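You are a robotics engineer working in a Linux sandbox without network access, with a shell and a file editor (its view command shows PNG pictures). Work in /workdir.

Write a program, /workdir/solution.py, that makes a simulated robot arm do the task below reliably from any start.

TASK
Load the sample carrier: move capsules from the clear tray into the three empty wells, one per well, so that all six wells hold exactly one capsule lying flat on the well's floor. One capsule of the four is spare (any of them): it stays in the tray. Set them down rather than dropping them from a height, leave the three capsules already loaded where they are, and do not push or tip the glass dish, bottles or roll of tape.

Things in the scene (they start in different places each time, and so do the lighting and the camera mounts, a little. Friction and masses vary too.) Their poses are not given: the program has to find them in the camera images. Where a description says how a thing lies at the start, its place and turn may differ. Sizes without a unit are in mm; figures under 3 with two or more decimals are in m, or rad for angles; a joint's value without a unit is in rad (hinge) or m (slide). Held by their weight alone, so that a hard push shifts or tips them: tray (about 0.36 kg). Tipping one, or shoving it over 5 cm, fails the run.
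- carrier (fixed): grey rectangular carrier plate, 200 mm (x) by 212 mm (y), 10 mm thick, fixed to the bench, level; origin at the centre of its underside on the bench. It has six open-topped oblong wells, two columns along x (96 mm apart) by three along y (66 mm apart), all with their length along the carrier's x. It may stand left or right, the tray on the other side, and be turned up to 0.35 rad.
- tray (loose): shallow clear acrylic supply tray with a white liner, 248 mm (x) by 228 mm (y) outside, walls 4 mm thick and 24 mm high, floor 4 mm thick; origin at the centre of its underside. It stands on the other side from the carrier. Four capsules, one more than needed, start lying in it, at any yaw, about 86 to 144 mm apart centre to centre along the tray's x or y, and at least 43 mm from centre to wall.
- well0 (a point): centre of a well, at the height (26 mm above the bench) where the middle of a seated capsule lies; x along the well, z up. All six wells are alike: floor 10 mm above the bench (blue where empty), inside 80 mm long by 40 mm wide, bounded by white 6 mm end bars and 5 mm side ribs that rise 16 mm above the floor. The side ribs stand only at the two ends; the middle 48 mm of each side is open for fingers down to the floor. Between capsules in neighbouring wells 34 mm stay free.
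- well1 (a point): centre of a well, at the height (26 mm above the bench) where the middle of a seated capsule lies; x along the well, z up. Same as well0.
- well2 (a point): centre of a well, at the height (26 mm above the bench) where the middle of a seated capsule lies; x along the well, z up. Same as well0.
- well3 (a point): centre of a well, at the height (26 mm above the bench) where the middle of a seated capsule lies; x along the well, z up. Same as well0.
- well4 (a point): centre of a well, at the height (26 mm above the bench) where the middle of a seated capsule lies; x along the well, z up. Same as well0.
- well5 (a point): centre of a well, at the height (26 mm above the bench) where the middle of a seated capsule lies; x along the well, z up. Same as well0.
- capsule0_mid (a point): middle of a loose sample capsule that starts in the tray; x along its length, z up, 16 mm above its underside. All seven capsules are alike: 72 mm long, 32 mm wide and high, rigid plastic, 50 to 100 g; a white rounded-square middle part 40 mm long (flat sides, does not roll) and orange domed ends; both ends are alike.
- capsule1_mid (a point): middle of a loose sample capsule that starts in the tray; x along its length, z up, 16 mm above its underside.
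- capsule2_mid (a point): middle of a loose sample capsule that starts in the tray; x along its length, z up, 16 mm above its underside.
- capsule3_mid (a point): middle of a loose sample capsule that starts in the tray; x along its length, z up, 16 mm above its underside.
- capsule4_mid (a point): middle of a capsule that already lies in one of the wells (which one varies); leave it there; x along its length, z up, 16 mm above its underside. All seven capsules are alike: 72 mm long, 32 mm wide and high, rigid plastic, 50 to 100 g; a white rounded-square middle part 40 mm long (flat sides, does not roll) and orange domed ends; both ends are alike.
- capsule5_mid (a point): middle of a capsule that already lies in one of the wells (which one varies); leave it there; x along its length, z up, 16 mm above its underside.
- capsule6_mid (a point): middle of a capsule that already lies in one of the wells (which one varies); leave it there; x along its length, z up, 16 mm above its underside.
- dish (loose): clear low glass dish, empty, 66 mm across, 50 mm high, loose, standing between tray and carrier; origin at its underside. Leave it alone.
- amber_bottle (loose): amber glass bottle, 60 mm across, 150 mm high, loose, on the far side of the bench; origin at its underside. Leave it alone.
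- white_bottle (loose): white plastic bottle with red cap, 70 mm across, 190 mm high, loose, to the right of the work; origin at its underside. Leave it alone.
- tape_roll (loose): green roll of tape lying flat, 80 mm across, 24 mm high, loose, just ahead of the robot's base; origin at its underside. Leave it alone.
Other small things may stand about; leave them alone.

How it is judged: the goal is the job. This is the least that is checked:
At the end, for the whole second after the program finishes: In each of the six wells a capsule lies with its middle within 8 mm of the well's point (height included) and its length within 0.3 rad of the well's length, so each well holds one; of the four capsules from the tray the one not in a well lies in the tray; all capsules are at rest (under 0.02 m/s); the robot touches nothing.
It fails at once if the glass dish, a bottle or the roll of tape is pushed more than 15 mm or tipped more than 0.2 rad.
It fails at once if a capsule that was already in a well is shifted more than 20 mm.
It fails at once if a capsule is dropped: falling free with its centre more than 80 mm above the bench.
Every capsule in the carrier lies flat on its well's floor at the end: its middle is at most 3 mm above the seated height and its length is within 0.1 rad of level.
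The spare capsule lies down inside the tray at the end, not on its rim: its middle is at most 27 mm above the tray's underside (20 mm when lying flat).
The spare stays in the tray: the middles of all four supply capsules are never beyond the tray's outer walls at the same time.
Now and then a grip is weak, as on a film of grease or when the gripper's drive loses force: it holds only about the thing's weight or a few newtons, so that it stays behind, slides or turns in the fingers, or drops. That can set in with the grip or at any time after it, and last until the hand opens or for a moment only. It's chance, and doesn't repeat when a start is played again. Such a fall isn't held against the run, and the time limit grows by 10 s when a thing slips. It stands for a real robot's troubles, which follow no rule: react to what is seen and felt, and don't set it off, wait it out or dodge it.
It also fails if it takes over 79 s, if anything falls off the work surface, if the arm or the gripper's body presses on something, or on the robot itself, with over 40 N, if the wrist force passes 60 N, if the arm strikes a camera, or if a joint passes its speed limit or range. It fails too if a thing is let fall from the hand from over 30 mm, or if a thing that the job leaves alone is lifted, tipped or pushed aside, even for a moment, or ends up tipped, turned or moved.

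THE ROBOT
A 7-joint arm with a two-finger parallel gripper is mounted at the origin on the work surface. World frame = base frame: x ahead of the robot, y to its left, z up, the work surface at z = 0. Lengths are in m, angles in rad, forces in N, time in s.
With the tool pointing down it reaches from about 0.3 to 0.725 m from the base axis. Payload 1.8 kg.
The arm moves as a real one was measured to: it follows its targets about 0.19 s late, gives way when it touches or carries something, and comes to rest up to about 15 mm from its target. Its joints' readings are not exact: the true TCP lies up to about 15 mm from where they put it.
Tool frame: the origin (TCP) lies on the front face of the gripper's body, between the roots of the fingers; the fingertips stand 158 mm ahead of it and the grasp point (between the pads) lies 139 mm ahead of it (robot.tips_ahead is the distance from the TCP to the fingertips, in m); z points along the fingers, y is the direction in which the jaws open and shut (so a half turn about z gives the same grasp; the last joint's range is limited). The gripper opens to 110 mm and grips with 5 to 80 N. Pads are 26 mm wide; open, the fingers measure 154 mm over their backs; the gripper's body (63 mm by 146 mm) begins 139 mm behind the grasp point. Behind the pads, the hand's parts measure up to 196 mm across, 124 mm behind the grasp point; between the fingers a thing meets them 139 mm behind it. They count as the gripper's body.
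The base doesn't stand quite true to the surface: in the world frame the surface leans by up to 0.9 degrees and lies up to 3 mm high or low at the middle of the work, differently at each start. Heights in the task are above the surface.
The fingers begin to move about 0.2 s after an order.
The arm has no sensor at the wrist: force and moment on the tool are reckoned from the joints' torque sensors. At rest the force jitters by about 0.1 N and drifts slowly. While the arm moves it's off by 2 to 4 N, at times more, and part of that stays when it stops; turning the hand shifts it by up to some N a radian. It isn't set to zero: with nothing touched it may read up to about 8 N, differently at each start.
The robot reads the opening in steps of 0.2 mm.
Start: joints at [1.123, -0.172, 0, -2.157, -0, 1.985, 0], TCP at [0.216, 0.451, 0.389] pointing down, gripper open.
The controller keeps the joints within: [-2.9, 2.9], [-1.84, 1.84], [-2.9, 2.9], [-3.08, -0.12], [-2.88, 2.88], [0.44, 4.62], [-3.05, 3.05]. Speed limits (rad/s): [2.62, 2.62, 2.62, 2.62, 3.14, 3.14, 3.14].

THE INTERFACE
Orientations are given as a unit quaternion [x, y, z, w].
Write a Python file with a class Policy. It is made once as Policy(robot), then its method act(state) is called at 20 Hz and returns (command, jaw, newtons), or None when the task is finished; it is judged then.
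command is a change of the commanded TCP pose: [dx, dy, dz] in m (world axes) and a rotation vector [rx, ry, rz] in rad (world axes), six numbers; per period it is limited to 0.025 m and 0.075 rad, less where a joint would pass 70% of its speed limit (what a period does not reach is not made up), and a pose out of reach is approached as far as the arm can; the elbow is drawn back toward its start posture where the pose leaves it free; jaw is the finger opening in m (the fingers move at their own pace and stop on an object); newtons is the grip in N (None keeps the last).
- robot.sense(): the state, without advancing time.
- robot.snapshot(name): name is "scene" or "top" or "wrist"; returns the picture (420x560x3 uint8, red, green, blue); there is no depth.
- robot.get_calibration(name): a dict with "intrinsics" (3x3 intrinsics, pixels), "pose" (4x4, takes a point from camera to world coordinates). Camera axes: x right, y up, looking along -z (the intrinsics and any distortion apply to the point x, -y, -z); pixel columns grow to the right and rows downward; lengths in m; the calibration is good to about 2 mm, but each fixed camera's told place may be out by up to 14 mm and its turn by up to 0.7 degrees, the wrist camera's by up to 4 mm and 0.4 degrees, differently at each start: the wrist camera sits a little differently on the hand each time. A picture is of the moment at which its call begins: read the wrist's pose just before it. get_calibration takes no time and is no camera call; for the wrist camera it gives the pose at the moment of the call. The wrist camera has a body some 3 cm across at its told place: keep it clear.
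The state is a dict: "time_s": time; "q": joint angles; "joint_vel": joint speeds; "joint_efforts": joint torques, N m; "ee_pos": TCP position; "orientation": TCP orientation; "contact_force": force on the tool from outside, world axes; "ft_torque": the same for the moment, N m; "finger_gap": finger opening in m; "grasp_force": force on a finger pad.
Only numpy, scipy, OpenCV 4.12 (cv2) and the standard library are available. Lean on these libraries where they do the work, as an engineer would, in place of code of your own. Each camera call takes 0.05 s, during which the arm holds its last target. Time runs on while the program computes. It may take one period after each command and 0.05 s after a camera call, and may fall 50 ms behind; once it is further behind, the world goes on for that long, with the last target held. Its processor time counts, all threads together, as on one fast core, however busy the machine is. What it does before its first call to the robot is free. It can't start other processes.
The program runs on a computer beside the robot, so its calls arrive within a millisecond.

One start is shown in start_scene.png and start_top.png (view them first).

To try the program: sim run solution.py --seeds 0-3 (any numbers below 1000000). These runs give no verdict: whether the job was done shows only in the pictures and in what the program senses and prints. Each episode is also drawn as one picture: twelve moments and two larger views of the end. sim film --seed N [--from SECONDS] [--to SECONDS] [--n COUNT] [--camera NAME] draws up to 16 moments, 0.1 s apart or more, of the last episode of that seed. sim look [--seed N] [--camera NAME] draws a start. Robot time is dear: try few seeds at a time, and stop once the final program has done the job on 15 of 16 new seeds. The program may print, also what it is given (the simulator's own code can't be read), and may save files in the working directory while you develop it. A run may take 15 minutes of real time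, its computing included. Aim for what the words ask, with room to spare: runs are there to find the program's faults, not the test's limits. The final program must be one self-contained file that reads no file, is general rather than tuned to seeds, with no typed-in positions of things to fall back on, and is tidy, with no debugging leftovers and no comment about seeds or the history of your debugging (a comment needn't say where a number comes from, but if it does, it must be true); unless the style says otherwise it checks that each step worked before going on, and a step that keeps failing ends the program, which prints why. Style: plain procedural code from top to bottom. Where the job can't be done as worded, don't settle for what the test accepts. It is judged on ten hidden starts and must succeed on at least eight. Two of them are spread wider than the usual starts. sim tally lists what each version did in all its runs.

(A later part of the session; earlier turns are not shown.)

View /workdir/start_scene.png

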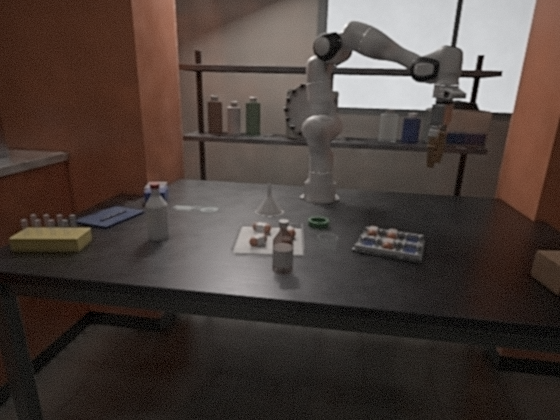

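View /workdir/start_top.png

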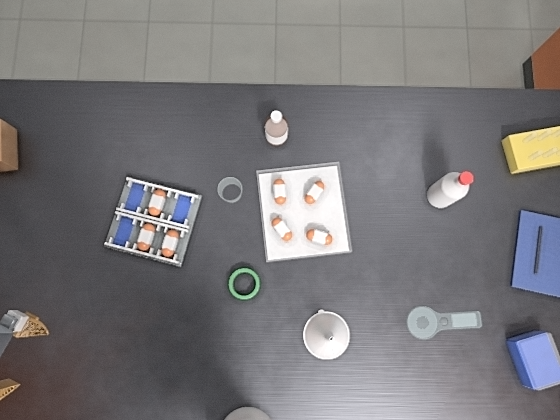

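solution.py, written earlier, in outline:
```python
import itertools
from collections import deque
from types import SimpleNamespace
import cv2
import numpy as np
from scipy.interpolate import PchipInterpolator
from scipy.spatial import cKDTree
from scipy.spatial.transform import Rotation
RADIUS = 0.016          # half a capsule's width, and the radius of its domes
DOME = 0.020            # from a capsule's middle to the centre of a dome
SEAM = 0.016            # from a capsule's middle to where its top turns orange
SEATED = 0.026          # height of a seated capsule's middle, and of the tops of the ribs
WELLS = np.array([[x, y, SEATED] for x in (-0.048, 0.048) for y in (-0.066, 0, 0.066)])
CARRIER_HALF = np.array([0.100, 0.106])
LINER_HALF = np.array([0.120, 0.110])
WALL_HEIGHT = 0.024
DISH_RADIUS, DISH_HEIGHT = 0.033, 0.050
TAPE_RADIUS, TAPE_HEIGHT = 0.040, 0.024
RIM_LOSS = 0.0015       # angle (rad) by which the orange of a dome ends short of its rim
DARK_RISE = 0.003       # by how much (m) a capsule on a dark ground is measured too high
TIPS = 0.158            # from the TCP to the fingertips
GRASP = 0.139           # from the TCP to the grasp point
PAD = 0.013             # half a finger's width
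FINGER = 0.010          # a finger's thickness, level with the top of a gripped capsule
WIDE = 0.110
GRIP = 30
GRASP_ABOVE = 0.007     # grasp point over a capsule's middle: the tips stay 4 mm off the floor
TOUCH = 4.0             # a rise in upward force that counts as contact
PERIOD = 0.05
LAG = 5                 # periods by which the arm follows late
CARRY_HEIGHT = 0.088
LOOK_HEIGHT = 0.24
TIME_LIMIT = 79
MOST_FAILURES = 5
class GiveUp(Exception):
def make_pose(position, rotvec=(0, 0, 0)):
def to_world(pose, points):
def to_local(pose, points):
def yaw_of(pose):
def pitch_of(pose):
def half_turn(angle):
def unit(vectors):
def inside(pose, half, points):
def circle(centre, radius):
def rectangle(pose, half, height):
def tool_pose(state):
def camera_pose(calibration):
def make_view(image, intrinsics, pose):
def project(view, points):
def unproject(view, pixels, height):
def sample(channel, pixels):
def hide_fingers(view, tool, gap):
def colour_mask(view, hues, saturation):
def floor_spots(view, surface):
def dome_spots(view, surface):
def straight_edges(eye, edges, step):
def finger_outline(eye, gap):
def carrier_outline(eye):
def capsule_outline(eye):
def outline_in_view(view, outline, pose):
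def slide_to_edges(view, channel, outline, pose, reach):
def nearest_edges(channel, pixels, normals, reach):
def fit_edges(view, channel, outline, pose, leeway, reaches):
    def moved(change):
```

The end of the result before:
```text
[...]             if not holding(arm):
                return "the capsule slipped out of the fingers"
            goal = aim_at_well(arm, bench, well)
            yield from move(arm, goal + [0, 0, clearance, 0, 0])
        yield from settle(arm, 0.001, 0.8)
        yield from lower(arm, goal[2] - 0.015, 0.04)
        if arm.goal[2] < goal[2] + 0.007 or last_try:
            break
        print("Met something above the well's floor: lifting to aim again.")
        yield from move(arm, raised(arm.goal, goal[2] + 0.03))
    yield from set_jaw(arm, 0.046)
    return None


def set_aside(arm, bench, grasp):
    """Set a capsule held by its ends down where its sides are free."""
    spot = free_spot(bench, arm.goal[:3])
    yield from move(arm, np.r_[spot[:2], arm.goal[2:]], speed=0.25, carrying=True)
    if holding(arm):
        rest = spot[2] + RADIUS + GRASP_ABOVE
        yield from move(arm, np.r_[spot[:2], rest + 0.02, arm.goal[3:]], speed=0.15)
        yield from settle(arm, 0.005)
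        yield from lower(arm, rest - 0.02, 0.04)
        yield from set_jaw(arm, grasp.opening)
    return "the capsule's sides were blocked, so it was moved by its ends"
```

```bash
cd /workdir; python3 - <<'E'
from solution import *
import pickle,glob
s=pickle.load(open(glob.glob('d/run_*.pk')[0],'rb'))['shots'][2]
v=make_view(np.full_like(s['im'],90),s['K'],s['pose']); v.tool=tool_pose(s['st']); hide_fingers(v,v.tool,.03)
print(guess_carrier(v,0),find_tray(v,0),find_capsules(v,0),locate_carrier(v),find_held(v) is not None,fit_carrier(v,make_pose([3,0,0]),[.01]*6))
E
md5sum solution.py; sim run solution.py --seeds 100-107
```

```text
The held capsule was not recognised: taking it to lie as it was gripped.
None None [] None True None
c3736084f941c42fc2d2b5b4bf0438f4  solution.py
seed 100: ran (54.21 s, 0.51 s of it while the program computed)
  peaks (forces smoothed over 0.04 s; joint_speed as a share of its limit): {'wrist_N': 8.75, 'joint_speed': 0.44}
  printed:
    All six wells are loaded.
    The spare lies in the tray.
seed 101: ran (52.64 s, 0.59 s of it while the program computed)
  peaks (forces smoothed over 0.04 s; joint_speed as a share of its limit): {'wrist_N': 9.6, 'joint_speed': 0.46}
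  printed:
    All six wells are loaded.
    The spare lies in the tray.
seed 102: ran (54.28 s, 0.53 s of it while the program computed)
  peaks (forces smoothed over 0.04 s; joint_speed as a share of its limit): {'wrist_N': 8.45, 'joint_speed': 0.45}
  printed:
    All six wells are loaded.
    The spare lies in the tray.
seed 103: ran (52.31 s, 0.11 s of it while the program computed)
  peaks (forces smoothed over 0.04 s; joint_speed as a share of its limit): {'wrist_N': 8.8, 'joint_speed': 0.42}
  printed:
    All six wells are loaded.
    The spare lies in the tray.
seed 104: ran (52.3 s, 0.3 s of it while the program computed)
  peaks (forces smoothed over 0.04 s; joint_speed as a share of its limit): {'wrist_N': 9.39, 'joint_speed': 0.42}
  printed:
    All six wells are loaded.
    The spare lies in the tray.
seed 105: ran (51.93 s, 0.13 s of it while the program computed)
  peaks (forces smoothed over 0.04 s; joint_speed as a share of its limit): {'wrist_N': 11.9, 'joint_speed': 0.4}
  printed:
    All six wells are loaded.
    The spare lies in the tray.
seed 106: ran (54.18 s, 0.48 s of it while the program computed)
  peaks (forces smoothed over 0.04 s; joint_speed as a share of its limit): {'wrist_N': 8.71, 'joint_speed': 0.45}
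  printed:
    All six wells are loaded.
    The spare lies in the tray.
seed 107: ran (53.66 s, 0.06 s of it while the program computed)
  peaks (forces smoothed over 0.04 s; joint_speed as a share of its limit): {'wrist_N': 8.57, 'joint_speed': 0.32}
  printed:
    All six wells are loaded.
    The spare lies in the tray.
seed 100 drawn, picture: /workdir/pics/film_25_100.png
seed 101 drawn, picture: /workdir/pics/film_25_101.png
seed 102 drawn, picture: /workdir/pics/film_25_102.png
seed 103 drawn, picture: /workdir/pics/film_25_103.png
seed 104 drawn, picture: /workdir/pics/film_25_104.png
seed 105 drawn, picture: /workdir/pics/film_25_105.png
seed 106 drawn, picture: /workdir/pics/film_25_106.png
seed 107 drawn, picture: /workdir/pics/film_25_107.png
8 run
```

```bash
cd /workdir; sim run solution.py --seeds 108-115
```

```text
seed 108: ran (54.58 s, 0.23 s of it while the program computed)
  peaks (forces smoothed over 0.04 s; joint_speed as a share of its limit): {'wrist_N': 8.37, 'joint_speed': 0.39}
  printed:
    All six wells are loaded.
    The spare lies in the tray.
seed 109: ran (53.91 s, 0.06 s of it while the program computed)
  peaks (forces smoothed over 0.04 s; joint_speed as a share of its limit): {'wrist_N': 10.02, 'joint_speed': 0.4}
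  printed:
    All six wells are loaded.
    The spare lies in the tray.
seed 110: ran (52.82 s, 0.07 s of it while the program computed)
  peaks (forces smoothed over 0.04 s; joint_speed as a share of its limit): {'wrist_N': 9.98, 'joint_speed': 0.48}
  printed:
    All six wells are loaded.
    The spare lies in the tray.
seed 111: ran (51.65 s, 0.15 s of it while the program computed)
  peaks (forces smoothed over 0.04 s; joint_speed as a share of its limit): {'wrist_N': 11.01, 'joint_speed': 0.46}
  printed:
    All six wells are loaded.
    The spare lies in the tray.
seed 112: ran (52.15 s)
  peaks (forces smoothed over 0.04 s; joint_speed as a share of its limit): {'wrist_N': 8.94, 'joint_speed': 0.38}
  printed:
    All six wells are loaded.
    The spare lies in the tray.
seed 113: ran (50.9 s, 0.1 s of it while the program computed)
  peaks (forces smoothed over 0.04 s; joint_speed as a share of its limit): {'wrist_N': 8.24, 'joint_speed': 0.5}
  printed:
    All six wells are loaded.
    The spare lies in the tray.
seed 114: ran (53.11 s, 0.21 s of it while the program computed)
  peaks (forces smoothed over 0.04 s; joint_speed as a share of its limit): {'wrist_N': 8.66, 'joint_speed': 0.44}
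  printed:
    All six wells are loaded.
    The spare lies in the tray.
seed 115: ran (55.68 s, 0.17 s of it while the program computed)
  peaks (forces smoothed over 0.04 s; joint_speed as a share of its limit): {'wrist_N': 10.52, 'joint_speed': 0.41}
  printed:
    All six wells are loaded.
    The spare lies in the tray.
seed 108 drawn, picture: /workdir/pics/film_33_108.png
seed 109 drawn, picture: /workdir/pics/film_33_109.png
seed 110 drawn, picture: /workdir/pics/film_33_110.png
seed 111 drawn, picture: /workdir/pics/film_33_111.png
seed 112 drawn, picture: /workdir/pics/film_33_112.png
seed 113 drawn, picture: /workdir/pics/film_33_113.png
seed 114 drawn, picture: /workdir/pics/film_33_114.png
seed 115 drawn, picture: /workdir/pics/film_33_115.png
8 run
```

```bash
cd /workdir; for s in $(seq 100 115); do f=$(sim look --seed $s --camera top | cut -d' ' -f2); cp $f d/s$s.png; done; python3 - <<'E'
import cv2,numpy as np,glob
A=[];B=[]
for s in range(100,116):
    f=cv2.imread(glob.glob(f'pics/film_*_{s}.png')[0]); w=f[675:,:600]; t=f[675:,600:]
    A.append(np.hstack([cv2.resize(w[:270,120:420],(240,216)),t[100:316,70:470]]))
    st=cv2.resize(cv2.imread(f'd/s{s}.png'),(600,450),interpolation=cv2.INTER_CUBIC)
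    a,b=[cv2.GaussianBlur(cv2.cvtColor(x,cv2.COLOR_BGR2GRAY),(0,0),.7) for x in (st,t)]
    B.append(np.dstack([a,a,b])[80:400,80:560])
cv2.imwrite('m.png',np.vstack([np.hstack(A[i:i+3]+[0*A[0]]*(3-len(A[i:i+3]))) for i in range(0,16,3)]))
cv2.imwrite('m2.png',np.vstack([np.hstack(B[i:i+4]) for i in range(0,16,4)]))
E
sim tally; md5sum solution.py
```

View /workdir/m.png

View /workdir/m2.png

```text
version 1, probe.py: 1 runs, on seeds 1; peak wrist force 1 N, highest fall 0 mm, largest shift of a thing to be left alone 0 mm
version 2, dbg.py: 1 runs, on seeds 1; peak wrist force 9 N, highest fall 0 mm, largest shift of a thing to be left alone 0 mm
version 3, dbg.py: 4 runs, on seeds 2-5; peak wrist force 10 N, highest fall 0 mm, largest shift of a thing to be left alone 0 mm
version 4, fb.py: 1 runs, on seeds 8; peak wrist force 10 N, highest fall 38 mm, largest shift of a thing to be left alone 5 mm
version 5, fc.py: 1 runs, on seeds 9; peak wrist force 7 N, highest fall 2 mm, largest shift of a thing to be left alone 0 mm
version 6, fa.py: 1 runs, on seeds 7; peak wrist force 8 N, highest fall 52 mm, largest shift of a thing to be left alone 0 mm
version 7, fd.py: 1 runs, on seeds 12; peak wrist force 8 N, highest fall 53 mm, largest shift of a thing to be left alone 0 mm
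version 8, dbg.py: 4 runs, on seeds 20-23; peak wrist force 11 N, highest fall 0 mm, largest shift of a thing to be left alone 0 mm
version 9, fc.py: 1 runs, on seeds 3; peak wrist force 10 N, highest fall 51 mm, largest shift of a thing to be left alone 0 mm
version 10, fa.py: 1 runs, on seeds 13; peak wrist force 9 N, highest fall 36 mm, largest shift of a thing to be left alone 0 mm
version 11, fb.py: 1 runs, on seeds 14; peak wrist force 8 N, highest fall 0 mm, largest shift of a thing to be left alone 0 mm
version 12, solution.py as it stands: 16 runs, on seeds 100-115; peak wrist force 12 N, highest fall 0 mm, largest shift of a thing to be left alone 0 mm
c3736084f941c42fc2d2b5b4bf0438f4  solution.py
```

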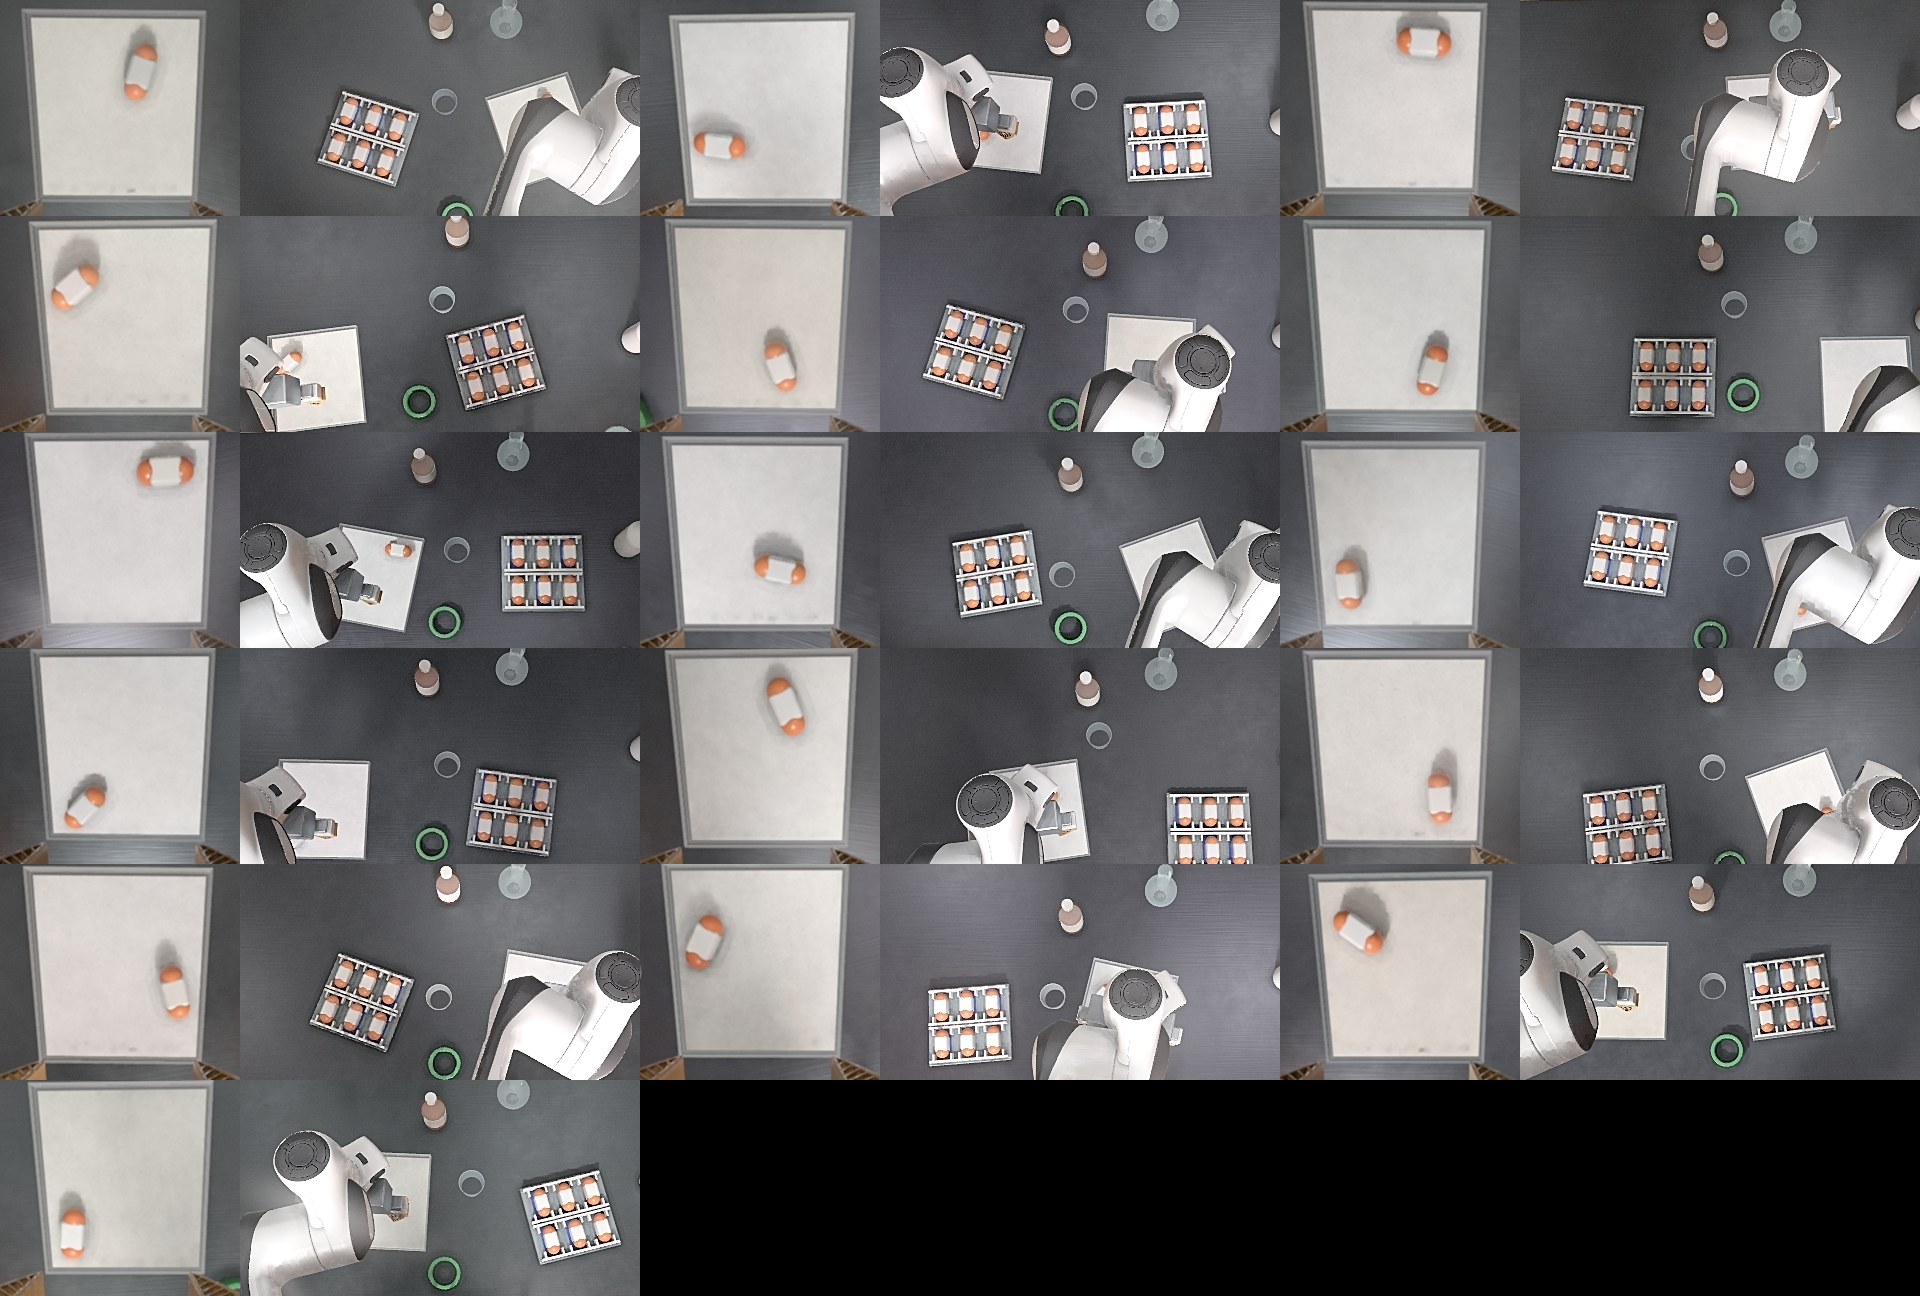

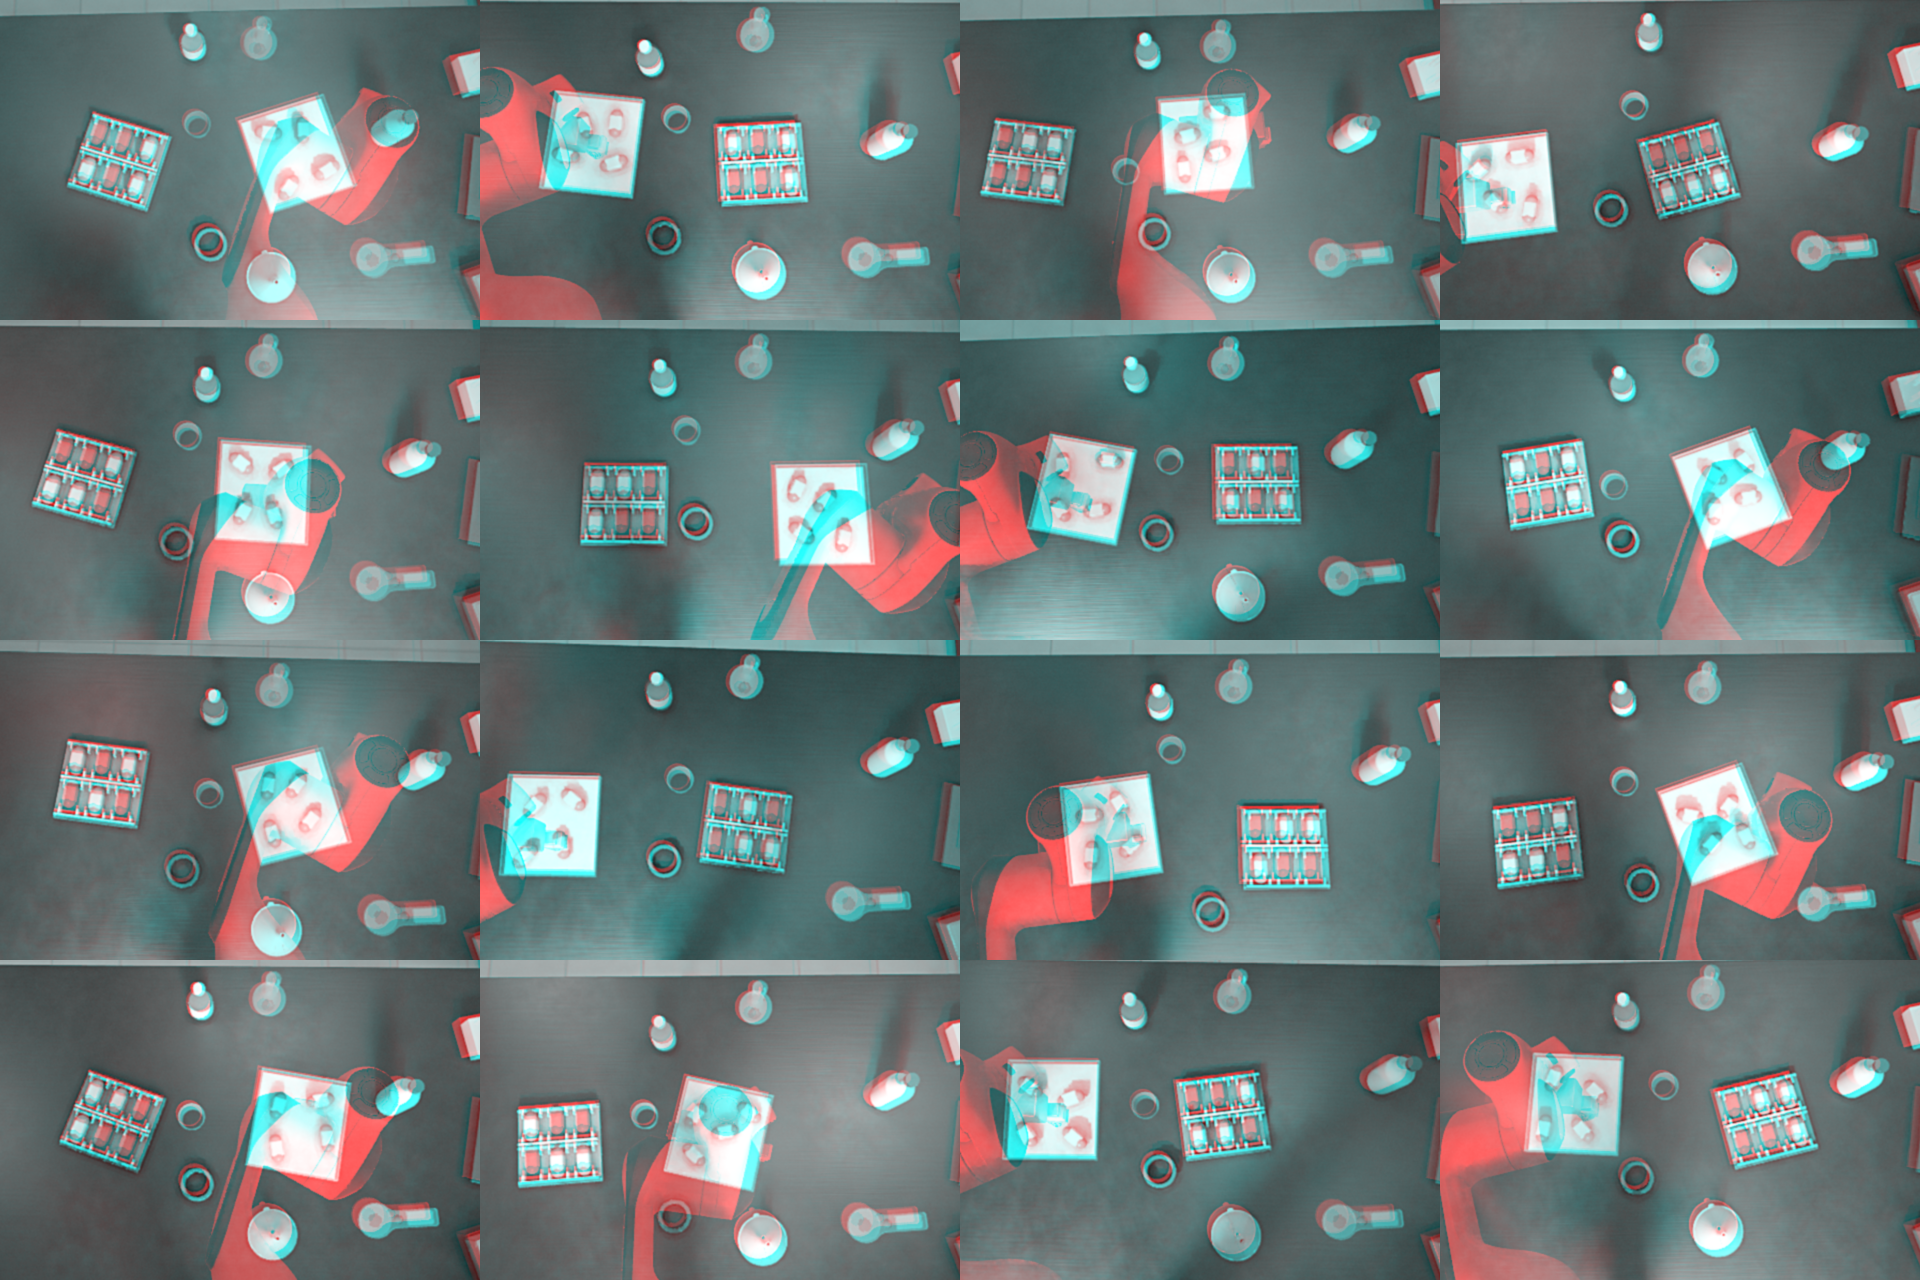

